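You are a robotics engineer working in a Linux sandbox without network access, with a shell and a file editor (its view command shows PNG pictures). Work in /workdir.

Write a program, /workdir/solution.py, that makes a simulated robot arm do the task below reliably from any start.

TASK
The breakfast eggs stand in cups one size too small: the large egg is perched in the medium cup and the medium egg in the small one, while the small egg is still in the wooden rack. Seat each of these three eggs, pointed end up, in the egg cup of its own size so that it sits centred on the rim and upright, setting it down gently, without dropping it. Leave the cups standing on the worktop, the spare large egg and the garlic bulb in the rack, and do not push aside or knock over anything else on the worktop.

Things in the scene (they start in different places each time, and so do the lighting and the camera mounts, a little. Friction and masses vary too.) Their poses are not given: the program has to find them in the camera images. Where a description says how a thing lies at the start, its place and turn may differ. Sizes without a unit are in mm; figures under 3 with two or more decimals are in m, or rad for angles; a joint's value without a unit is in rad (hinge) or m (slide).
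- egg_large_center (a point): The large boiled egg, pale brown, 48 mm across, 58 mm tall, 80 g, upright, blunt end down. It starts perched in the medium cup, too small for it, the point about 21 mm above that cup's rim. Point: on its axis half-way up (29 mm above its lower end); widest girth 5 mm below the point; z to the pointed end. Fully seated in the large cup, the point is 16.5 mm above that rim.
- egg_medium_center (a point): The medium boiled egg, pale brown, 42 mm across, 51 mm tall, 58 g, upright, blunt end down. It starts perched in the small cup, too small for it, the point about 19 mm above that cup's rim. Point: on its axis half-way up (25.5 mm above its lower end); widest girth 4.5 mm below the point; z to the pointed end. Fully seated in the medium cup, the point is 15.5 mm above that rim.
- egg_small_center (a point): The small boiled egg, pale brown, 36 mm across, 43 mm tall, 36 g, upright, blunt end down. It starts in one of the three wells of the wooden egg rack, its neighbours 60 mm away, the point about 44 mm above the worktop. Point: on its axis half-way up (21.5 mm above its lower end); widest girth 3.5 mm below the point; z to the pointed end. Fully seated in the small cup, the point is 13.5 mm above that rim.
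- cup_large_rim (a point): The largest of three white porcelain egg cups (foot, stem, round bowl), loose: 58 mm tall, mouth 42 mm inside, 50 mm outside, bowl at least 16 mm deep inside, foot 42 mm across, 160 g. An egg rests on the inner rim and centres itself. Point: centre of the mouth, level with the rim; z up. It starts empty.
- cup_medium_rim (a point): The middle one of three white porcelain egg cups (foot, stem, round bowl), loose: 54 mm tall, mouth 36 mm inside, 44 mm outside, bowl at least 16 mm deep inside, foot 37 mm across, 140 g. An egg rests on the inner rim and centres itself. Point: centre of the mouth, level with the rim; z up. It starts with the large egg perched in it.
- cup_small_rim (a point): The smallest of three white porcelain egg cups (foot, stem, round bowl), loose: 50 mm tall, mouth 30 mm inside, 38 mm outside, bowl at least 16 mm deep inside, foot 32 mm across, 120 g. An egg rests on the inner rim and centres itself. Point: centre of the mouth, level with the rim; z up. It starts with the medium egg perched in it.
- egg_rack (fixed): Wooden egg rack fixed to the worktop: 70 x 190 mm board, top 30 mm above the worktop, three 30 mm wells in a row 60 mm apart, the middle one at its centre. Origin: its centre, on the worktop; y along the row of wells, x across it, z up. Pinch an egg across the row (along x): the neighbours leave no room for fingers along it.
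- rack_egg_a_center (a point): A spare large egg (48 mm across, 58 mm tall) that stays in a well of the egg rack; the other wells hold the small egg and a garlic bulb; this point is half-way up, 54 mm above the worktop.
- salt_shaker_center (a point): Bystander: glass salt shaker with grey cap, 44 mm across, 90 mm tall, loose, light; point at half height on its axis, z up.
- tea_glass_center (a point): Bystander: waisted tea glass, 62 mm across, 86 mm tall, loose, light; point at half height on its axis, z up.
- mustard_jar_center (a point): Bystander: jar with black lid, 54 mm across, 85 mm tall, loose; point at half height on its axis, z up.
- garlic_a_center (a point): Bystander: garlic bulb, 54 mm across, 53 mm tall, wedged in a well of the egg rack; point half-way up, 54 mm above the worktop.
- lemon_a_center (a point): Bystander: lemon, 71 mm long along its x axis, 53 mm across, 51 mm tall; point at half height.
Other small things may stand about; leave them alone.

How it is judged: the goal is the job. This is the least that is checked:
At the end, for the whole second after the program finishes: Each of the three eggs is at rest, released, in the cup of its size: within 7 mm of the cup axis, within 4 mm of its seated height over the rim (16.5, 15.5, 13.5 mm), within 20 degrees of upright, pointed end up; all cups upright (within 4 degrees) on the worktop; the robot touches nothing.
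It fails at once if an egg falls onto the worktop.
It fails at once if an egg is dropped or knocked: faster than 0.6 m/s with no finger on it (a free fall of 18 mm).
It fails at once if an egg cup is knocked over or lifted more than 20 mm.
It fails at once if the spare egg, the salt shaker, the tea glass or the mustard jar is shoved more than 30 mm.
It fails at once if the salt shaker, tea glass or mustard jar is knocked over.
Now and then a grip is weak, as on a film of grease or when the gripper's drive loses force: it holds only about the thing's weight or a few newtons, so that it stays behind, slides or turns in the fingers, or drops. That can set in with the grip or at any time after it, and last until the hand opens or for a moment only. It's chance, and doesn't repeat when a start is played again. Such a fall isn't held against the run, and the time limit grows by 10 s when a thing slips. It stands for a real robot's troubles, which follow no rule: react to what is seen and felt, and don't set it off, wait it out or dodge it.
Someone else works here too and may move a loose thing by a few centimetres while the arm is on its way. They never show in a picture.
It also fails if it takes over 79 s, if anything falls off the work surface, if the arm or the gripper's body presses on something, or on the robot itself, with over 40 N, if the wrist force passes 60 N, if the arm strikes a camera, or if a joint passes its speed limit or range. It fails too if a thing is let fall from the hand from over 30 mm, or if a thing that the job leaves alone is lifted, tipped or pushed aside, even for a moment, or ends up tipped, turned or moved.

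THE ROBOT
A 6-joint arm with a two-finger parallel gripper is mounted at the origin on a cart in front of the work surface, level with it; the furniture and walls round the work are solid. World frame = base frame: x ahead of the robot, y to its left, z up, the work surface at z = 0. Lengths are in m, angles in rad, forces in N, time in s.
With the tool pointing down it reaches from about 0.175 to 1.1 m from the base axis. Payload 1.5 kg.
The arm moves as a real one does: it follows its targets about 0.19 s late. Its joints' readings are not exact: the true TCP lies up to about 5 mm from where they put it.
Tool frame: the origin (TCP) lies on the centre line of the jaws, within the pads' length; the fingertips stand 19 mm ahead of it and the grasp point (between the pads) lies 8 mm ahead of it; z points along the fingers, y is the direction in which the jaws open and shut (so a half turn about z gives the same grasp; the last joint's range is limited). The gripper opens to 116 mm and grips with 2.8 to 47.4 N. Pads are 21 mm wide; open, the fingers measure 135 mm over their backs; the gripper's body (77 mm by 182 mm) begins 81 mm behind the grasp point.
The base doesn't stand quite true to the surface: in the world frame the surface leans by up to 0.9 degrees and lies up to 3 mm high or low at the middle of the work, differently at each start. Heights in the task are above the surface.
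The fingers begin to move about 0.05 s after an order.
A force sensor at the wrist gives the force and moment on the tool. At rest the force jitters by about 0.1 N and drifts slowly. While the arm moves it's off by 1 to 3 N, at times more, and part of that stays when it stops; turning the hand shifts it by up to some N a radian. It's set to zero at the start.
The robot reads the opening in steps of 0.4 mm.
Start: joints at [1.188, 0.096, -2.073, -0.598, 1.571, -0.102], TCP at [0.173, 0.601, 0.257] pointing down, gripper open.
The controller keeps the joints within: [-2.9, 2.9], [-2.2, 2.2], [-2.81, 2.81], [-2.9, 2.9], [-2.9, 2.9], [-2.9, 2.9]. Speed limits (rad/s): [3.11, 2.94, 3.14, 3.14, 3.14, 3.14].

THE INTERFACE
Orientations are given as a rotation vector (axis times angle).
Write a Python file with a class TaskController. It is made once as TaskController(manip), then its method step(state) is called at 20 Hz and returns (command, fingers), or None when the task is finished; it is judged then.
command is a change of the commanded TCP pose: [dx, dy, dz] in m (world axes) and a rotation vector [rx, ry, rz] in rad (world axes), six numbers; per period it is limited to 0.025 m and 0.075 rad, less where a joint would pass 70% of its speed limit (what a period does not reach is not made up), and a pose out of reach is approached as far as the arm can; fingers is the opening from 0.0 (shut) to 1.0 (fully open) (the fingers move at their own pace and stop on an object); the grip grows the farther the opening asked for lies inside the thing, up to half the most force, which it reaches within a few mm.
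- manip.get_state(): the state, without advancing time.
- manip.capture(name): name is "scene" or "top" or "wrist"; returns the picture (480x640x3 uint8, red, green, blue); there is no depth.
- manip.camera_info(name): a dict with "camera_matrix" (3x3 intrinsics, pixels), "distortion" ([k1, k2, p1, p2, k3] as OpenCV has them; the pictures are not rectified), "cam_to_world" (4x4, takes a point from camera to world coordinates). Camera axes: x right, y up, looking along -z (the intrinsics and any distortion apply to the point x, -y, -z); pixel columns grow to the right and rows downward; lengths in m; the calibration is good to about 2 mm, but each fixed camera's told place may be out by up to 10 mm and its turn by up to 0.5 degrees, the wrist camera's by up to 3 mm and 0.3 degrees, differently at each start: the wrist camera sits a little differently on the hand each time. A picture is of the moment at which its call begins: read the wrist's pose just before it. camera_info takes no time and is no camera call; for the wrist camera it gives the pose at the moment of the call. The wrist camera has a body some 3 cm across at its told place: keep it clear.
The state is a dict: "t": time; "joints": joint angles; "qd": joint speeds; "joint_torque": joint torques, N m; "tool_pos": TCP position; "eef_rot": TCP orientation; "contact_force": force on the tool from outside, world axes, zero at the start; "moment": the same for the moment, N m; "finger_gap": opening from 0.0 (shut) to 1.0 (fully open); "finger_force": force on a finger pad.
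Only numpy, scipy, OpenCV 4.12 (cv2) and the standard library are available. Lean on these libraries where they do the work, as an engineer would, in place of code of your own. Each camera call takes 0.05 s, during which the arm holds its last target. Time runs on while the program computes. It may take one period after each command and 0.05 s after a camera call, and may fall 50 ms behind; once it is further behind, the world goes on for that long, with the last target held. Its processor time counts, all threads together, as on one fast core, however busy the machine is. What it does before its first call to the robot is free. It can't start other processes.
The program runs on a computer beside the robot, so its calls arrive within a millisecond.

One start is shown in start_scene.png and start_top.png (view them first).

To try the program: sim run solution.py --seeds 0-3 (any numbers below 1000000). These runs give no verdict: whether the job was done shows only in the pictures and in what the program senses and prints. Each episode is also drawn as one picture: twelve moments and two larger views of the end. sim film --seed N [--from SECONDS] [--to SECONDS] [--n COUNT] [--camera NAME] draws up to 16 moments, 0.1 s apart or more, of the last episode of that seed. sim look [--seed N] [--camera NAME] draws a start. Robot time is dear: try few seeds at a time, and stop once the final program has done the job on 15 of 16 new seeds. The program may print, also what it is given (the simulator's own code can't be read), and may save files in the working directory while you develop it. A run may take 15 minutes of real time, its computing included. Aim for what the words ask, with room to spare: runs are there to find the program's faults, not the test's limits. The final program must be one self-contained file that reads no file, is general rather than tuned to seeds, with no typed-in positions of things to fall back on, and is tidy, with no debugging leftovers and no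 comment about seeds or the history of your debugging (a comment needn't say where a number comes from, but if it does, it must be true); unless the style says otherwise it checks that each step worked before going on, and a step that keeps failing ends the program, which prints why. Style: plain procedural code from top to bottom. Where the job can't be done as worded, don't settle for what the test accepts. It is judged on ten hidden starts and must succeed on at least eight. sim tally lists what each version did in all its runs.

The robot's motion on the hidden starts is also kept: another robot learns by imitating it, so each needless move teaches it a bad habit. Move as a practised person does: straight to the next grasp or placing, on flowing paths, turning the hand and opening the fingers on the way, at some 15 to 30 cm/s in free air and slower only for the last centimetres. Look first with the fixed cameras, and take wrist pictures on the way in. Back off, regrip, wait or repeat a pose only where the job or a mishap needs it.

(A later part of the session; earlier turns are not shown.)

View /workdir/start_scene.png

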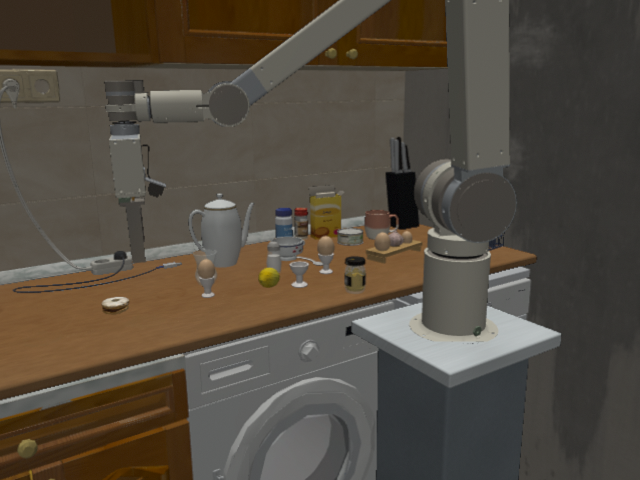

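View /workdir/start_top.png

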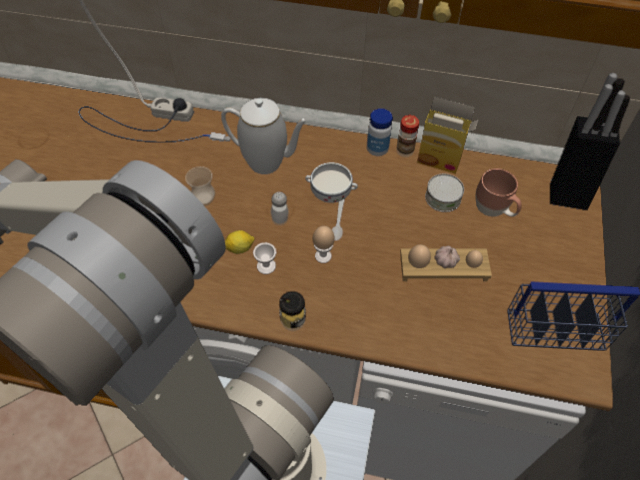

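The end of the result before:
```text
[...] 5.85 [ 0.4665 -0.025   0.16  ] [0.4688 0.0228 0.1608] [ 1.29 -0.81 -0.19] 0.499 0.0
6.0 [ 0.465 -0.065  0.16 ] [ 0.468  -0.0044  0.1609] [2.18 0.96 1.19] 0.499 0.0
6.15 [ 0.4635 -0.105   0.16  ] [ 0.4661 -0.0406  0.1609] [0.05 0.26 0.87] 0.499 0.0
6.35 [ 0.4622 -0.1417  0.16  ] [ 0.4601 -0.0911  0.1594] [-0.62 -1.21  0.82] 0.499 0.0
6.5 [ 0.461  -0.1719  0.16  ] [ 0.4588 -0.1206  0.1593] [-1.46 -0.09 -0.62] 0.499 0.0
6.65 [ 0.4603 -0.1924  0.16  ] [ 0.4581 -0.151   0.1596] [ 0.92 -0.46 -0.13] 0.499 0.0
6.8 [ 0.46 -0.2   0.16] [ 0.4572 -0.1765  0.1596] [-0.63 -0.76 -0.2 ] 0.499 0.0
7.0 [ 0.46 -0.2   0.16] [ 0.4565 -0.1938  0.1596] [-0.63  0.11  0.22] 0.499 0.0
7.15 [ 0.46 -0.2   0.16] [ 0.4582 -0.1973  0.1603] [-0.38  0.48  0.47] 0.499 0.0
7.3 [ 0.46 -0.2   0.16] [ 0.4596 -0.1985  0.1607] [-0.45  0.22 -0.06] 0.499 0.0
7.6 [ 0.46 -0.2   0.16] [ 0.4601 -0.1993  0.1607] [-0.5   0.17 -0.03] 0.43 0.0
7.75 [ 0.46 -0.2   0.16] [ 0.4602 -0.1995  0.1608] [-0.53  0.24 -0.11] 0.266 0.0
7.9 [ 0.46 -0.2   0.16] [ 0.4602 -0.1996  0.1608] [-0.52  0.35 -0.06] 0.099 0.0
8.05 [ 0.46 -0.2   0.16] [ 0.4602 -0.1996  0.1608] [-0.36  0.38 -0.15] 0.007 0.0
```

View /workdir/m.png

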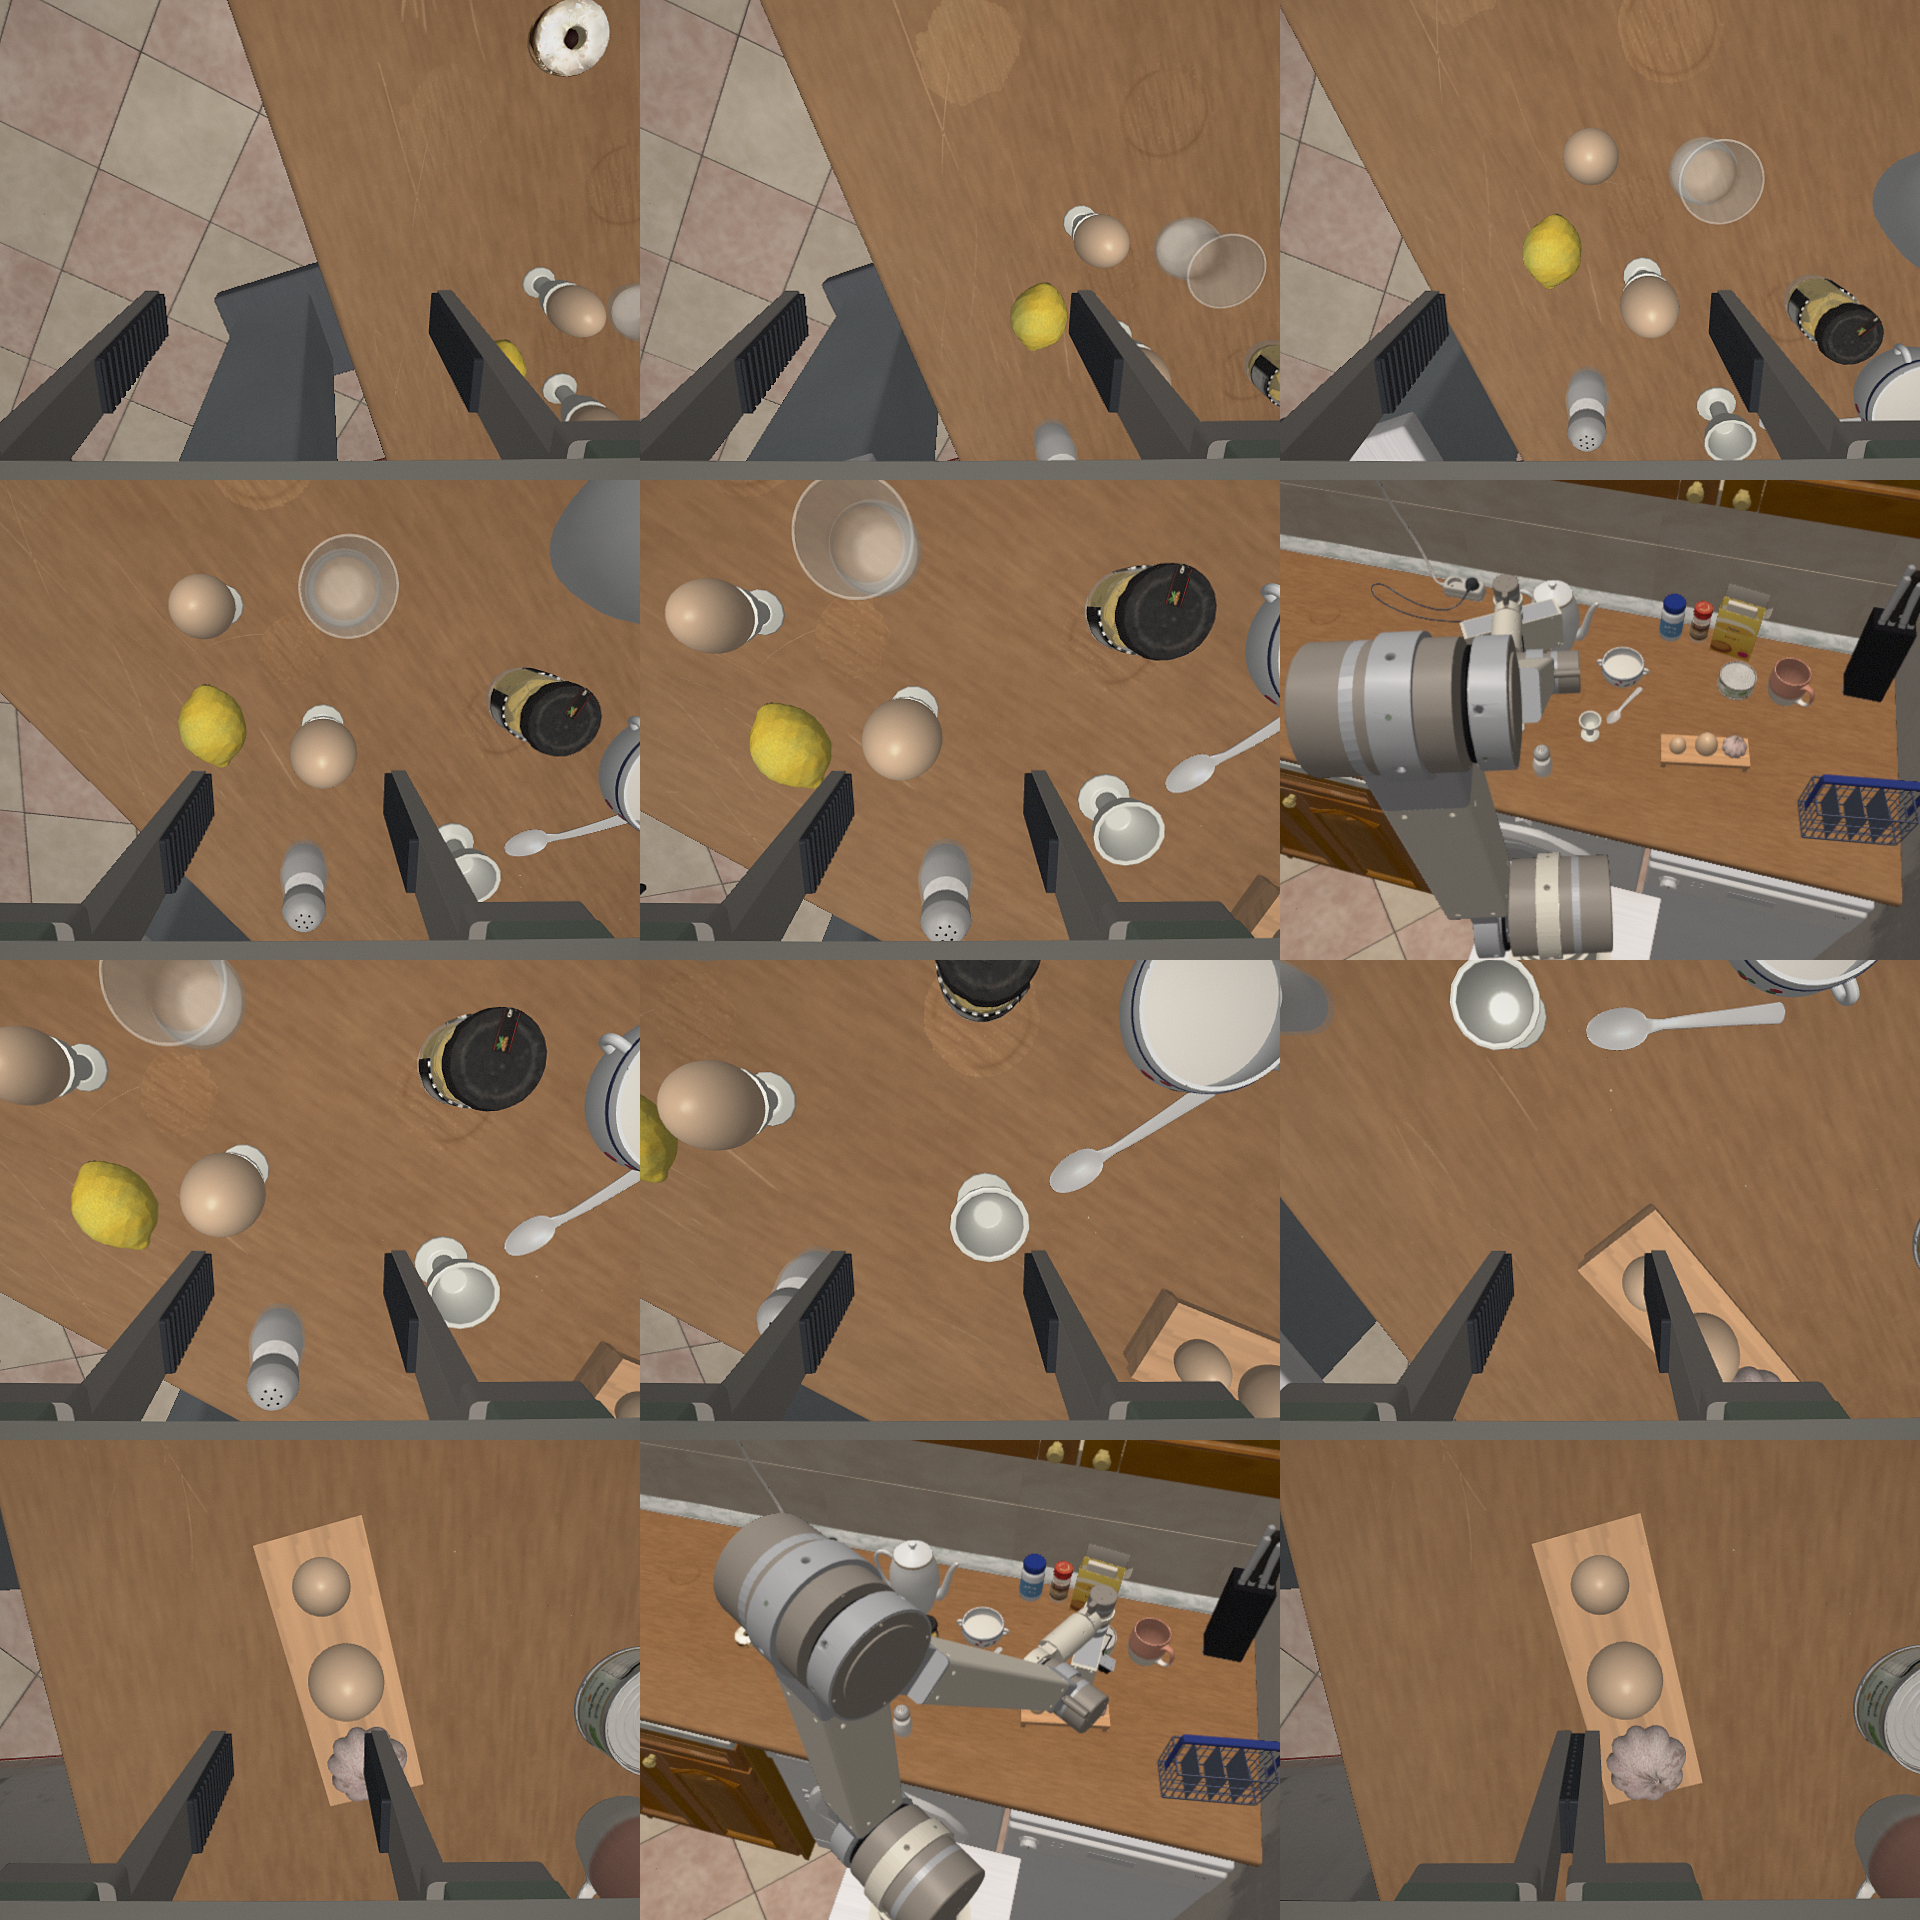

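```bash
cd /workdir; cat > dev/ld.py <<'E'
import pickle,glob,numpy as np,cv2
def fly():
    fs=sorted(glob.glob('/workdir/data/fly_*.pkl'),key=lambda f:int(f.split('_')[-1][:-4]))
    return [pickle.load(open(f,'rb'))[0] for f in fs]
E
python3 -c "
import sys;sys.path.insert(0,'dev')
from ld import *
rows=[]
for L in fly():
    r=[]
    for i in (6,16):
        im=L[i][3]; h=cv2.cvtColor(cv2.GaussianBlur(im,(0,0),1).astype(np.float32)/255,cv2.COLOR_RGB2HSV)
        r+= [im[:,:,::-1], cv2.applyColorMap((np.clip(h[...,1]/0.7,0,1)*255).astype(np.uint8),cv2.COLORMAP_TURBO)]
    rows.append(np.hstack(r))
cv2.imwrite('m.png',cv2.resize(np.vstack(rows),None,fx=.78,fy=.78,interpolation=cv2.INTER_AREA))
for L in fly():
    from scipy.spatial.transform import Rotation as R
    for k in (2,9):
        c,s,i,im=L[k]; T=np.eye(4);T[:3,:3]=R.from_rotvec(s['eef_rot']).as_matrix();T[:3,3]=s['tool_pos']
        X=np.linalg.inv(T)@i['cam_to_world'];print(X[:3,3].round(4),R.from_matrix(X[:3,:3]).as_euler('xyz',degrees=True).round(2),i['camera_matrix'][[0,0,1],[0,2,2]].round(1),i['distortion'][0].round(4))
"
```

View /workdir/m.png

```text
[ 0.08    0.0108 -0.1611] [164.56  -0.    89.98] [437.6 323.7 242.2] -0.0152
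[ 0.08    0.0108 -0.1611] [164.56  -0.    89.98] [437.6 323.7 242.2] -0.0152
[ 0.08    0.0108 -0.1611] [164.56  -0.    89.98] [437.6 323.7 242.2] -0.0152
[ 0.08    0.0108 -0.1611] [164.56  -0.    89.98] [437.6 323.7 242.2] -0.0152
[ 0.08    0.0108 -0.1611] [164.56  -0.    89.98] [437.6 323.7 242.2] -0.0152
[ 0.08    0.0108 -0.1612] [164.56  -0.    89.98] [437.6 323.7 242.2] -0.0152
[ 0.08    0.0108 -0.1611] [164.56  -0.    89.98] [437.6 323.7 242.2] -0.0152
[ 0.08    0.0108 -0.1612] [164.56  -0.    89.98] [437.6 323.7 242.2] -0.0152
```

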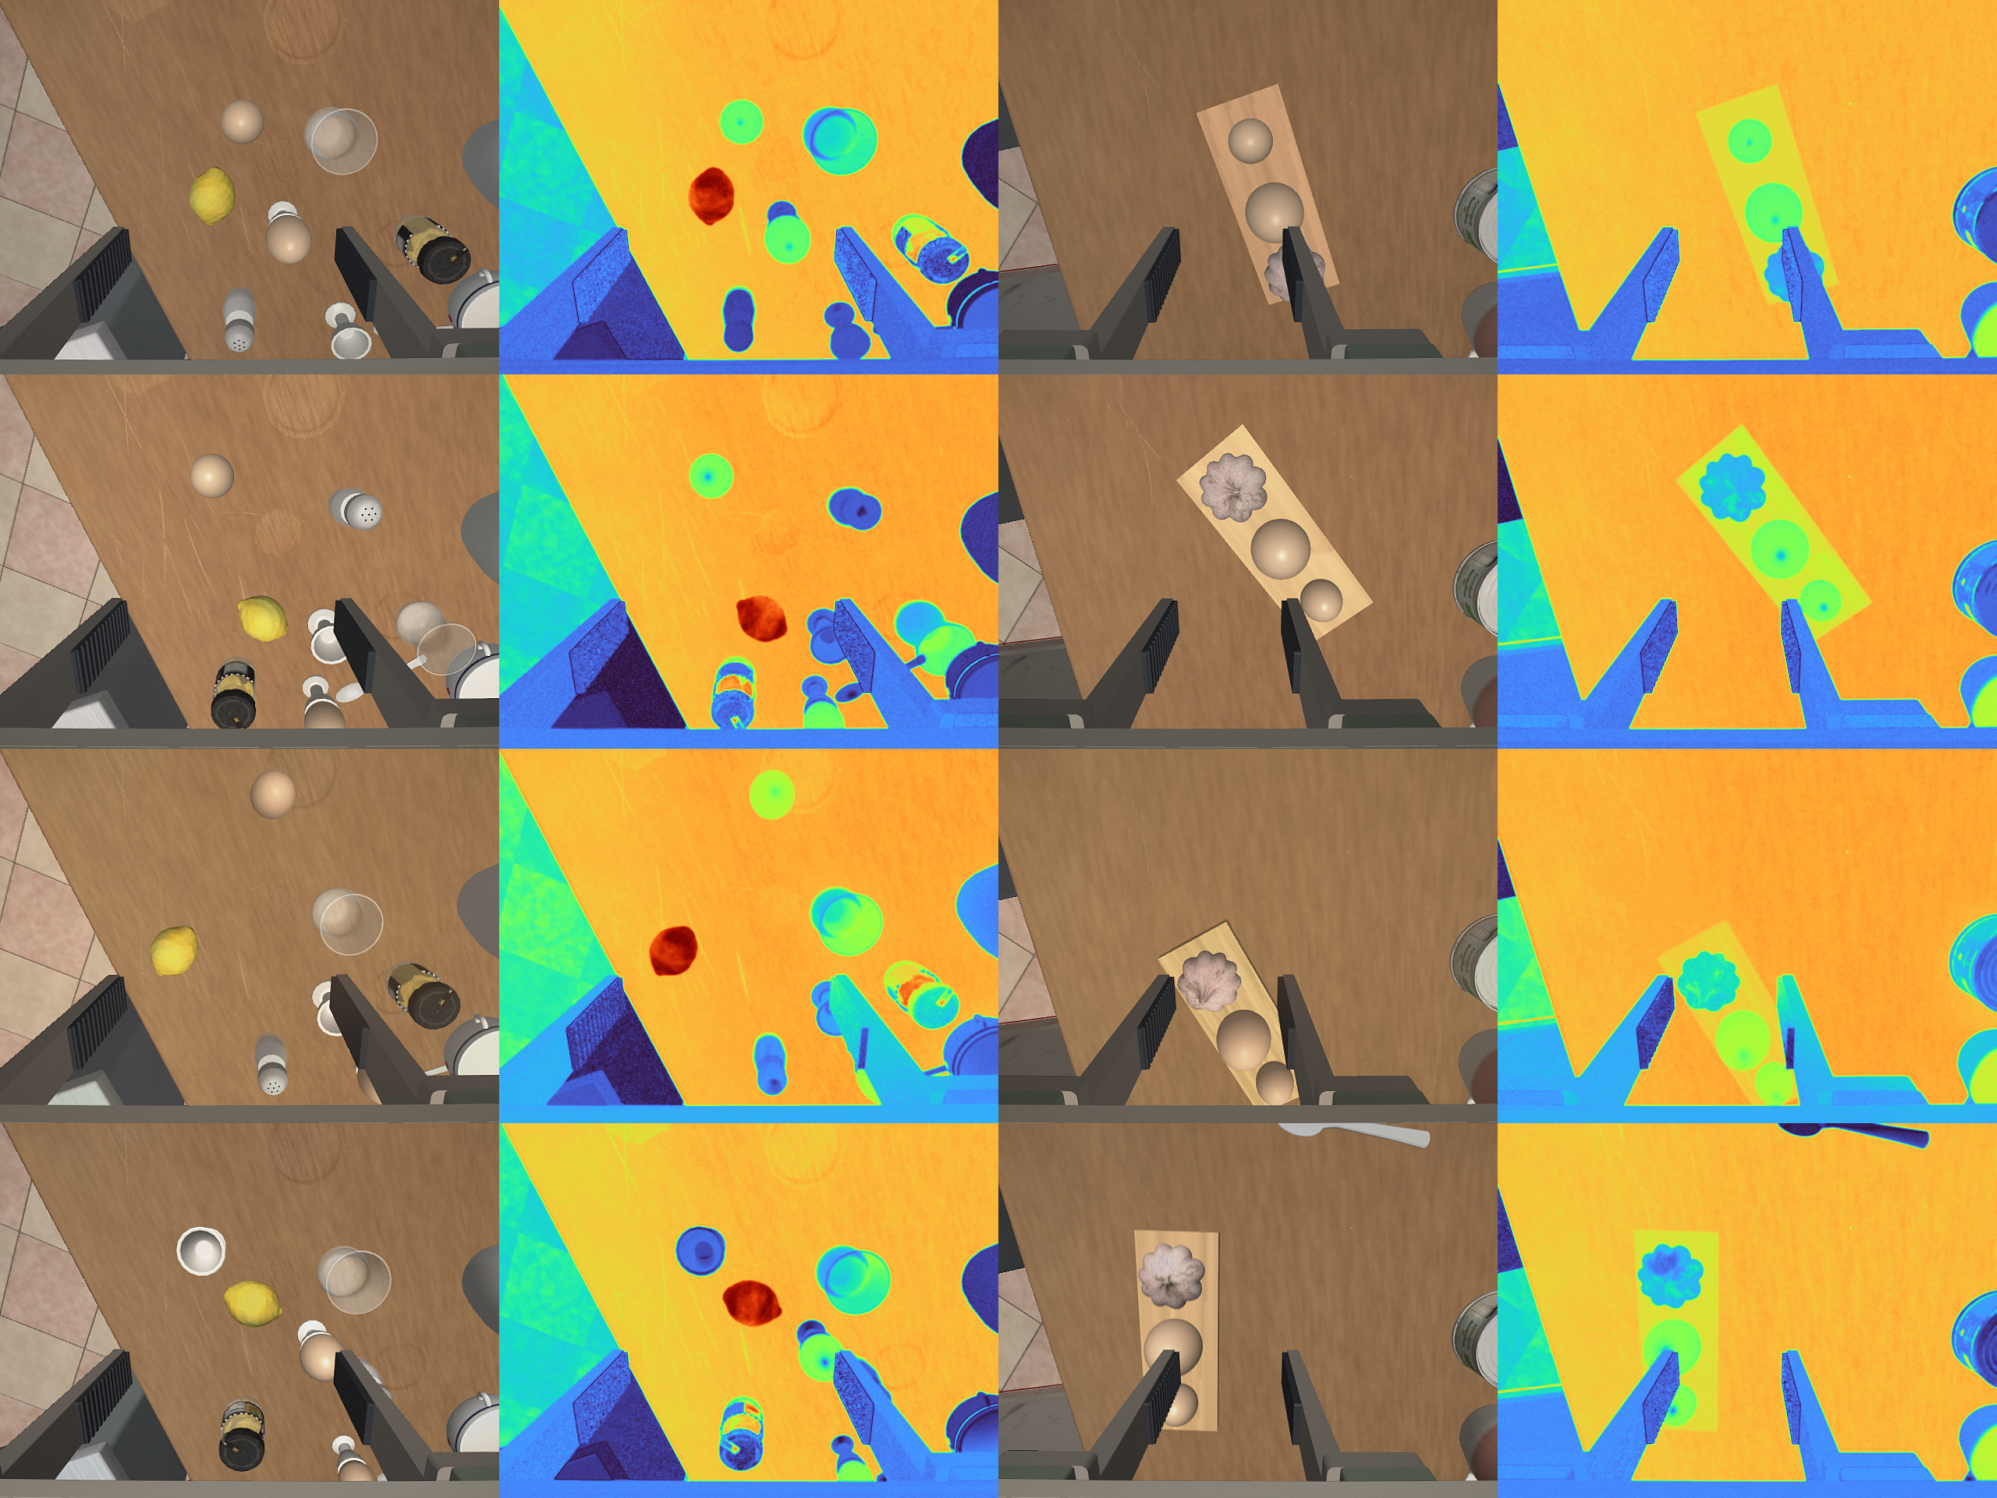

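```bash
cd /workdir; python3 -c "
import sys;sys.path.insert(0,'dev')
from ld import *
F=fly();L=F[0]
def z(im,x,y,w,h,f,g=1): return cv2.resize(((im[y:y+h,x:x+w,::-1]/255.)**g*255).astype(np.uint8),None,fx=f,fy=f,interpolation=cv2.INTER_NEAREST)
a=z(L[17][3],140,280,320,200,6,.6)
b=np.hstack([z(L[13][3],290,200,120,120,4),z(L[9][3],205,195,120,120,4),z(L[0][3],180,230,120,80,6)[:,:480],z(L[1][3],270,200,80,80,6)])
cv2.imwrite('m.png',np.vstack([a,b]))
"
```

View /workdir/m.png

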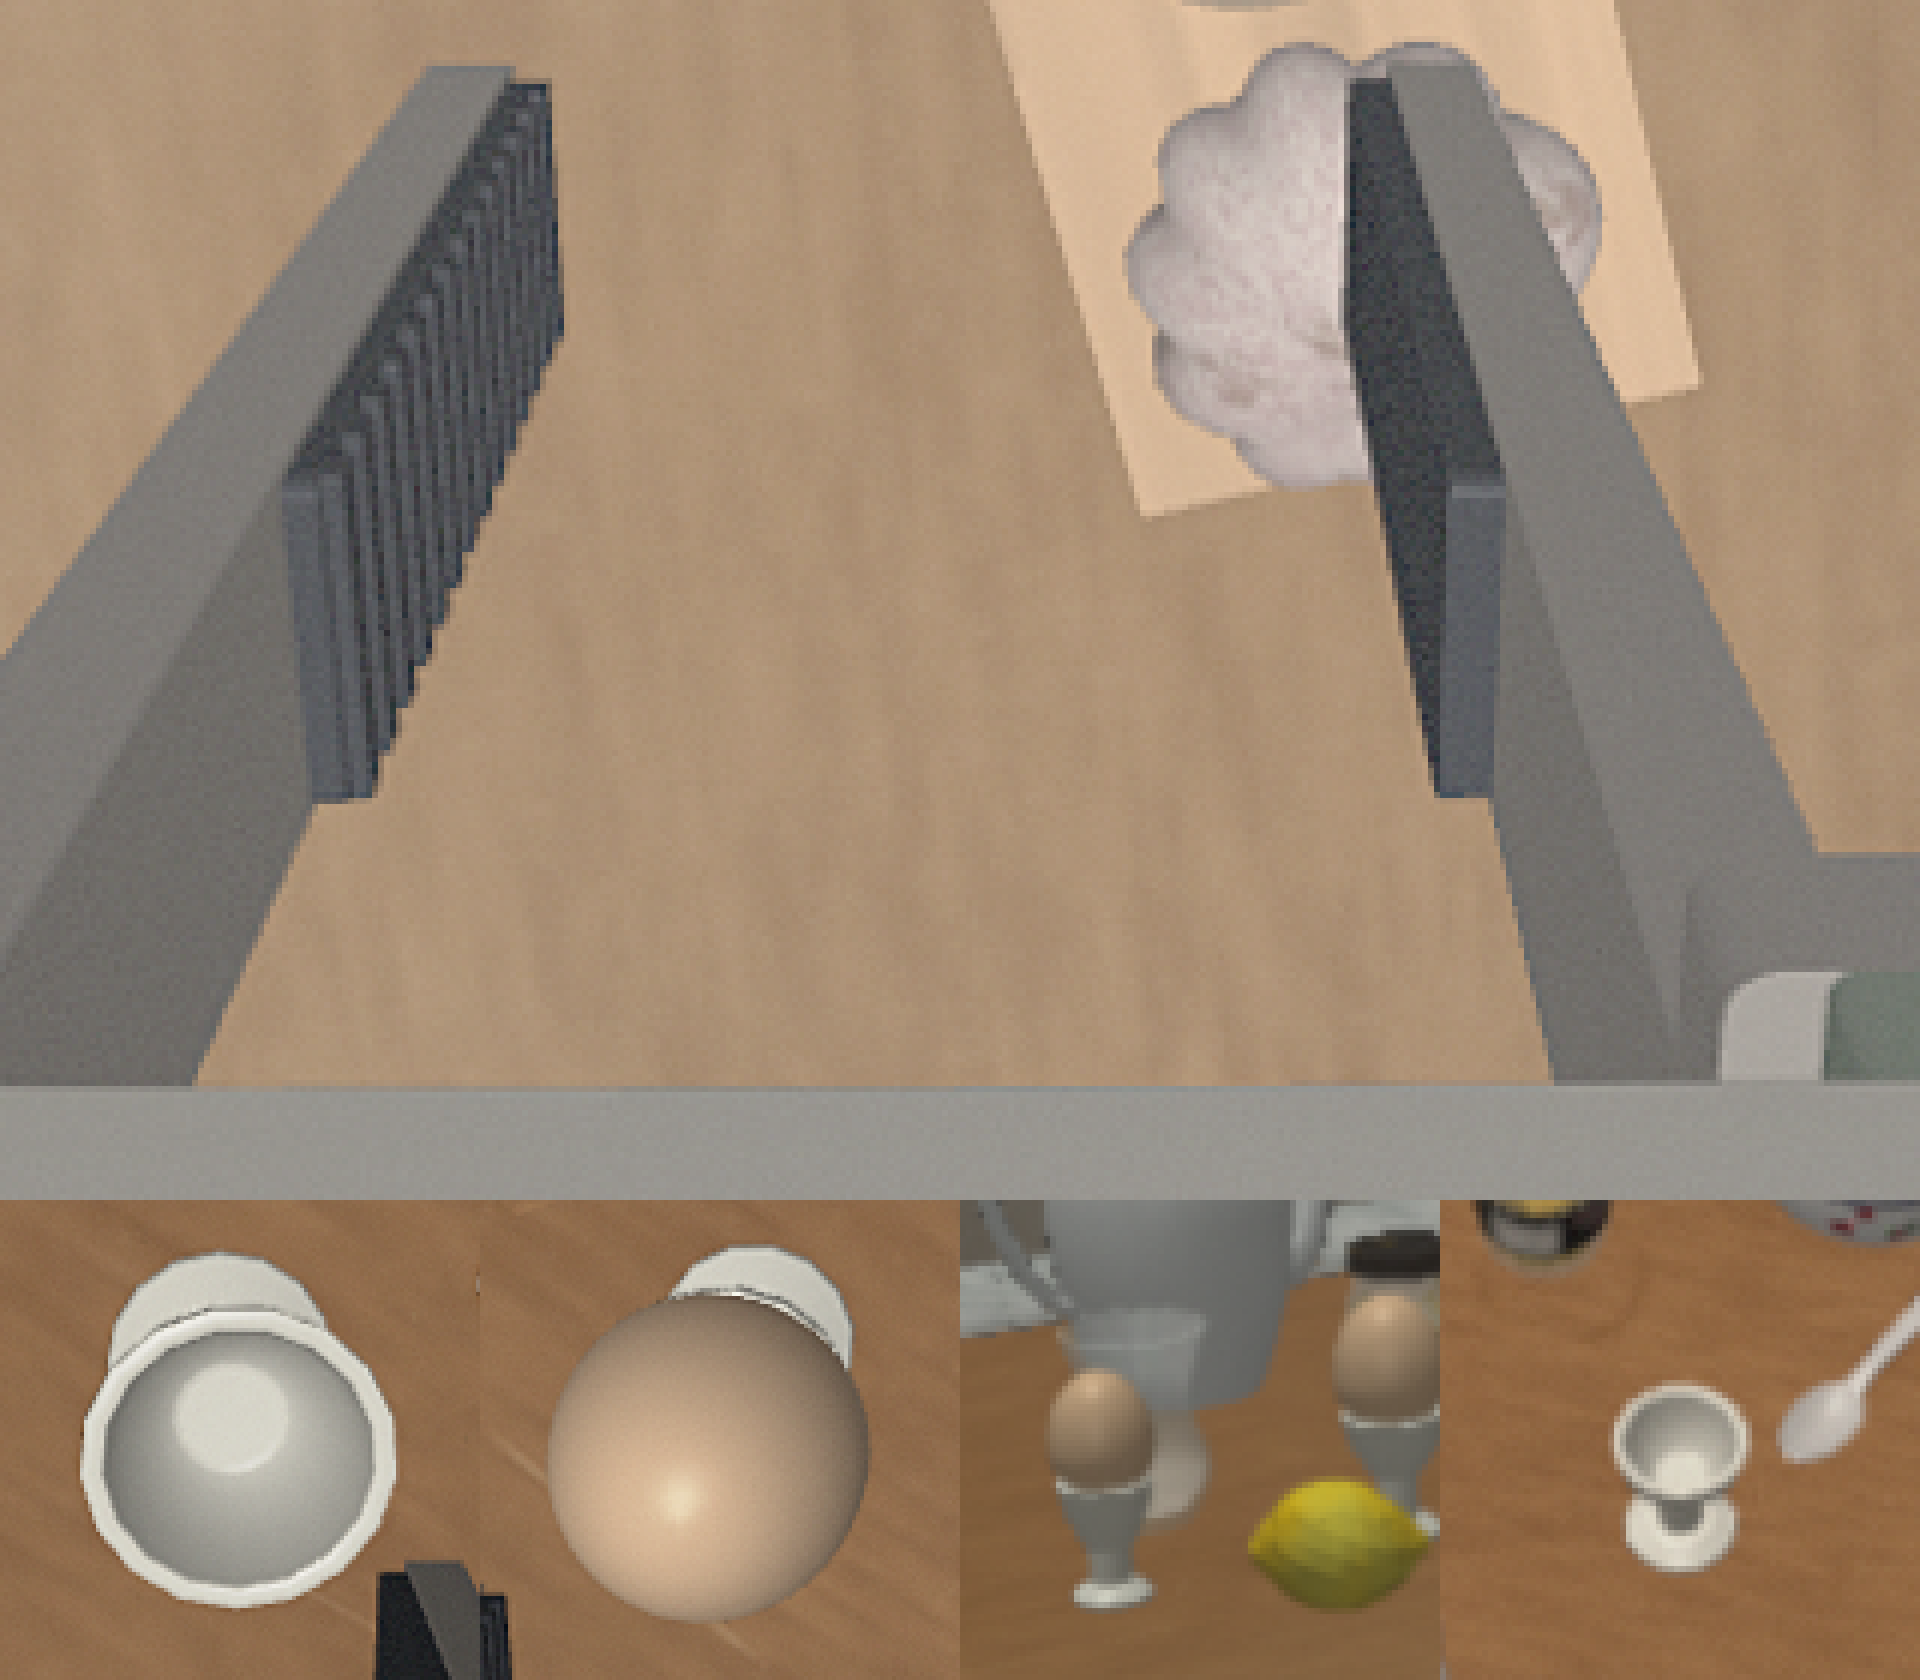

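```bash
cd /workdir; mkdir -p data/look; for s in $(seq 0 23); do p=$(sim look --seed $s --camera wrist | awk '{print $2}'); mv $p data/look/w$s.png; done; python3 -c "
import cv2,numpy as np
im=[cv2.imread(f'data/look/w{i}.png') for i in range(24)]
m=np.mean(im,0).astype(np.uint8); s=np.clip(np.std(np.array(im,float),0)*5,0,255).astype(np.uint8)
cv2.imwrite('m.png',cv2.resize(np.vstack([((m[260:]/255.)**.6*255).astype(np.uint8),((im[0][260:]/255.)**.6*255).astype(np.uint8)]),None,fx=3,fy=3,interpolation=cv2.INTER_NEAREST))
def g(i):
    a=np.log(cv2.cvtColor(i,cv2.COLOR_BGR2GRAY).astype(np.float32)+10);return a
for k,i in enumerate(im):
    o=[]
    for (x,y,w,h) in ((135,282,42,40),(420,282,42,40),(85,385,40,35),(462,385,30,35),(550,430,40,40)):
        r=cv2.matchTemplate(g(i)[y-10:y+h+10,x-10:x+w+10],g(im[0])[y:y+h,x:x+w],cv2.TM_CCOEFF_NORMED);o.append(tuple(np.array(cv2.minMaxLoc(r)[3])-10))
    print(k,np.array(o).tolist())
"
```

View /workdir/m.png

```text
0 [[0, 0], [0, 0], [0, 0], [0, 0], [0, 0]]
1 [[-6, -1], [-7, -1], [-8, -2], [-9, -1], [-10, -4]]
2 [[1, -1], [-1, 1], [1, -3], [-3, 0], [-7, 0]]
3 [[-2, -4], [-1, -3], [-4, -4], [-2, -4], [-2, -6]]
4 [[1, -7], [-3, -7], [1, -10], [-5, -10], [-10, -10]]
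5 [[1, -10], [-1, -9], [-4, -8], [-1, -10], [-8, -10]]
6 [[-1, -2], [1, -2], [-2, -2], [1, -2], [4, -1]]
7 [[-4, -3], [-3, -3], [-5, -5], [-5, -4], [-9, -7]]
8 [[-4, -3], [-4, -1], [-6, -5], [-6, -1], [-10, -3]]
9 [[1, -4], [1, -4], [1, -5], [1, -4], [1, -5]]
10 [[-4, -2], [-8, -2], [-5, -4], [-10, -3], [10, 10]]
11 [[3, -1], [0, 0], [3, -3], [-2, 0], [-7, -2]]
12 [[-4, -5], [-2, -4], [-6, -6], [-2, -4], [-1, -6]]
13 [[1, -4], [2, -3], [1, -4], [2, -3], [4, -2]]
14 [[0, -2], [-1, -1], [0, -2], [-1, -1], [-2, -1]]
15 [[-10, -4], [-7, -3], [-8, -10], [-10, -3], [-10, -6]]
16 [[-3, 0], [-2, 1], [-5, 0], [-4, 2], [-6, 4]]
17 [[-4, -8], [-1, -6], [-7, -9], [-3, -6], [-2, -9]]
18 [[-2, 0], [0, 2], [-3, 1], [-1, 3], [0, 7]]
19 [[-5, -4], [-5, -2], [-6, -6], [-9, -4], [-10, -5]]
20 [[-2, -4], [-1, -3], [-4, -4], [-2, -4], [-2, -6]]
21 [[-1, -6], [-1, -5], [-3, -8], [-2, -6], [-4, -9]]
22 [[1, -3], [-1, -3], [1, -6], [-3, -4], [-8, -7]]
23 [[-2, -1], [0, 0], [-4, -1], [0, 2], [1, 3]]
```

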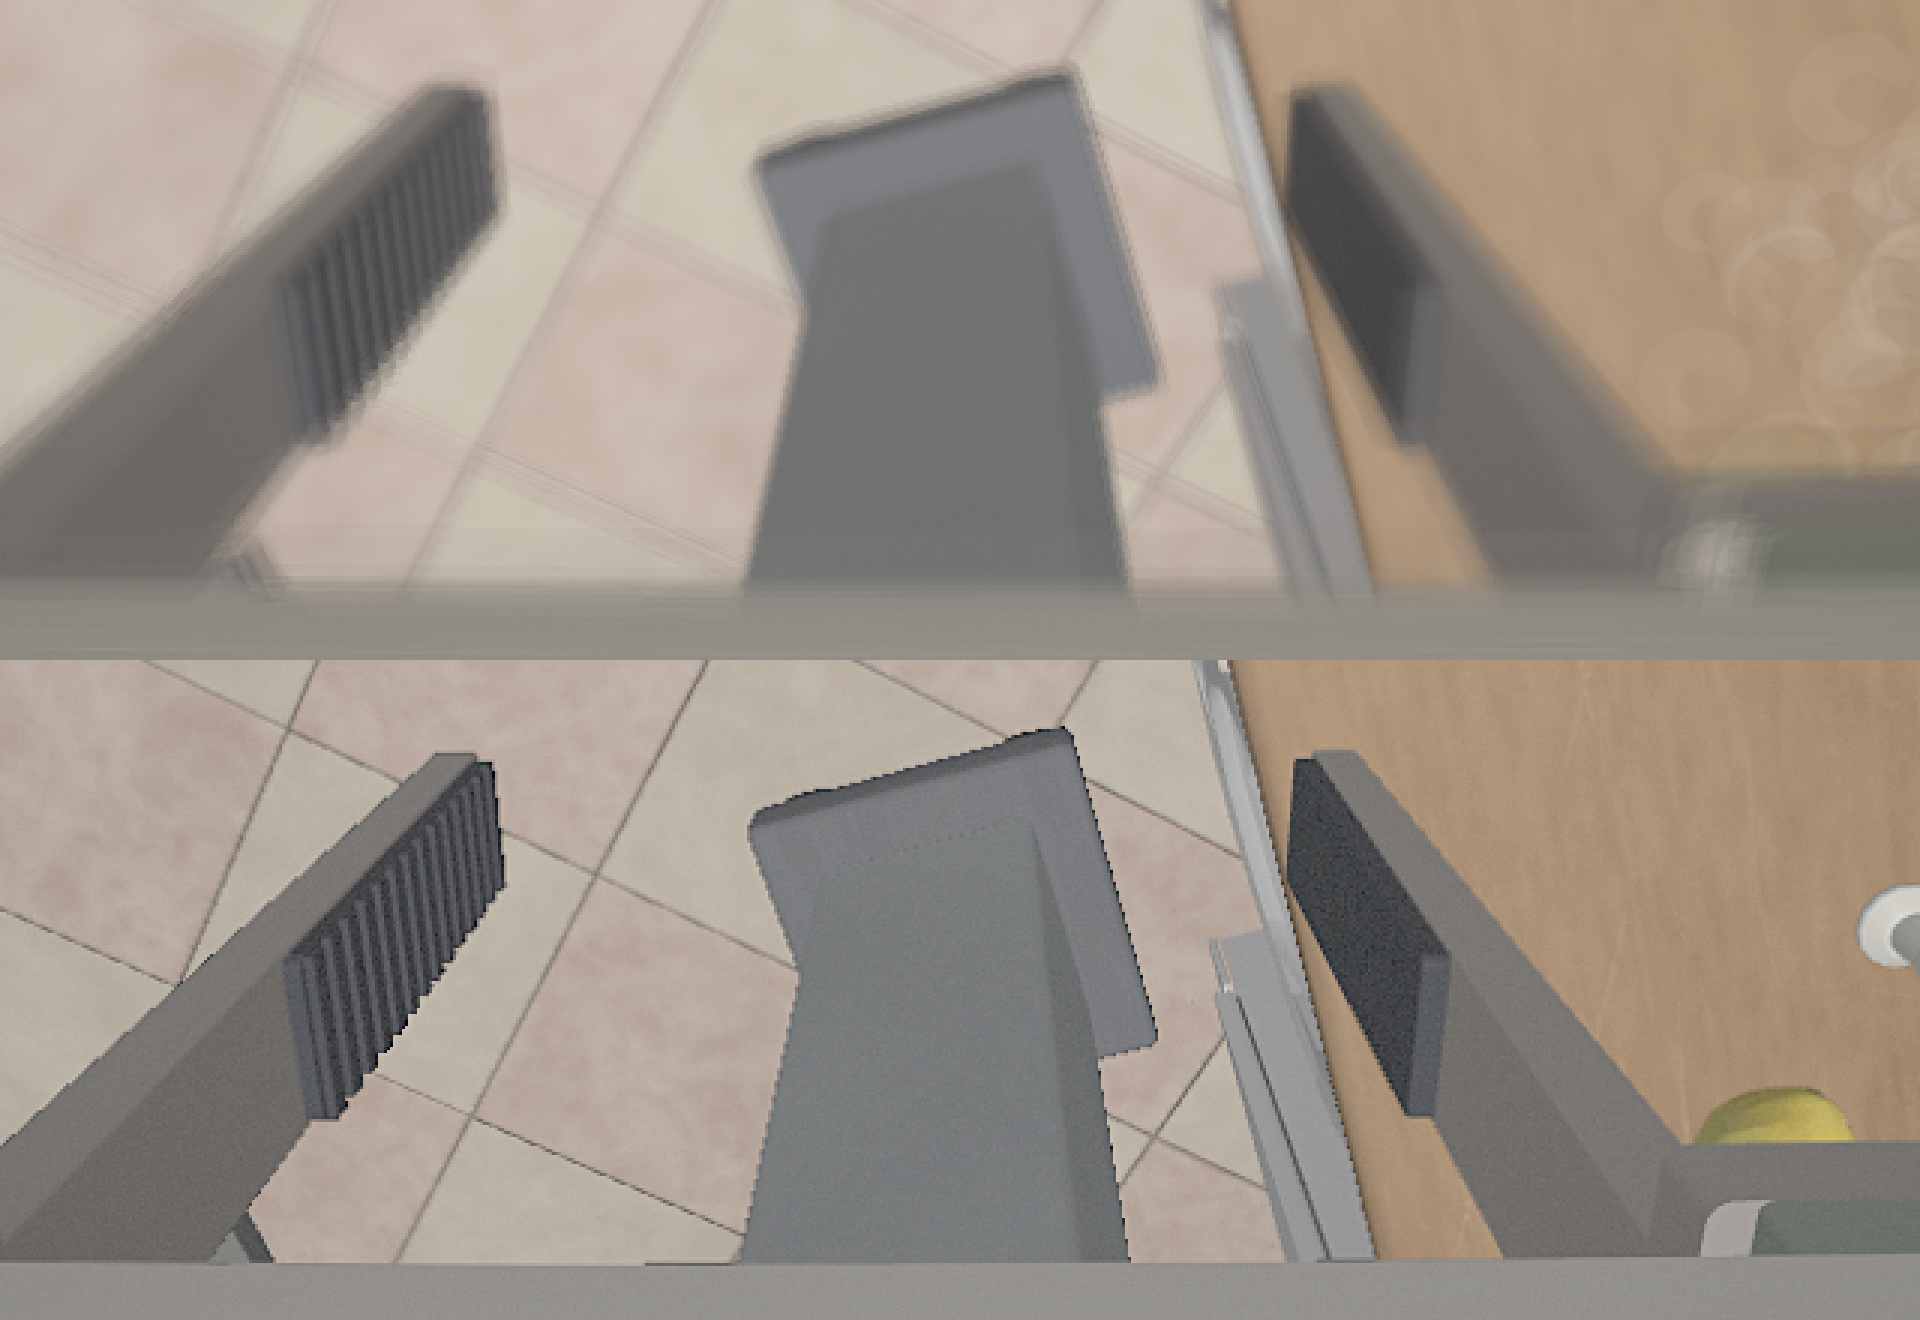

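```bash
cd /workdir; cat > dev/fing.py <<'E'
import sys;sys.path.insert(0,'dev')
from ld import *
from scipy.spatial.transform import Rotation as R
from scipy.optimize import least_squares
np.set_printoptions(precision=2,suppress=True,linewidth=170)
c,s,i,im=fly()[0][2]; T=np.eye(4);T[:3,:3]=R.from_rotvec(s['eef_rot']).as_matrix();T[:3,3]=s['tool_pos']
X=np.linalg.inv(T)@i['cam_to_world']@np.diag([1,-1,-1,1]);K=i['camera_matrix'];D=i['distortion']
def proj(P,d):
    Rc=R.from_rotvec(d[3:]*1e-3).as_matrix()@X[:3,:3]; q=(P*1e-3-X[:3,3]-d[:3]*1e-3)@Rc
    n=q[:,:2]/q[:,2:]; n=n*(1+D[0]*(n**2).sum(1,keepdims=True)); return n*K[0,0]+K[:2,2]
def edges(m):
    # m: tipz, finger halfwidth, back y, pad thick, body x, pad face, slope
    tz,w,by,pt,bx,pf,w2,by2,pw=m
    E=[]
    for sg in (1,-1):
        E+= [((8,sg*pf,tz),(-8,sg*pf,tz)), ((w,sg*by,15),(w+w2,sg*(by+by2),-40)), ((w,sg*62.5,19),(w,sg*66,19)), ((-w,sg*(pf+pt),-35),(-w,sg*(pf+pt),-45)),((-pw,sg*pf,15),(-pw,sg*pf,-25))]
    E.append(((bx,-15,-73),(bx,25,-73)))
    return E
def pts(m,n=12):
    E=edges(m);t=np.linspace(0,1,n)[:,None]
    P=np.vstack([np.array(a)+(np.array(b)-np.array(a))*t for a,b in E]);Dd=np.vstack([np.tile(np.array(b)-np.array(a),(n,1)) for a,b in E]);return P,Dd/np.linalg.norm(Dd,axis=1,keepdims=True)
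m0=np.array([19,11.5,67.5,3,38.5,58,0,0,10.5])
if __name__=='__main__':
    ims=[cv2.imread(f'data/look/w{i}.png') for i in range(24)]
    m=np.median(ims,0).astype(np.uint8); v=cv2.resize(((m[260:]/255.)**.6*255).astype(np.uint8),None,fx=3,fy=3,interpolation=cv2.INTER_CUBIC)
    for u in proj(pts(m0)[0],np.zeros(6)): cv2.circle(v,(int(u[0]*3+1),int((u[1]-260)*3+1)),2,(0,0,255),-1)
    cv2.imwrite('m.png',v)
E
python3 dev/fing.py
```

View /workdir/m.png

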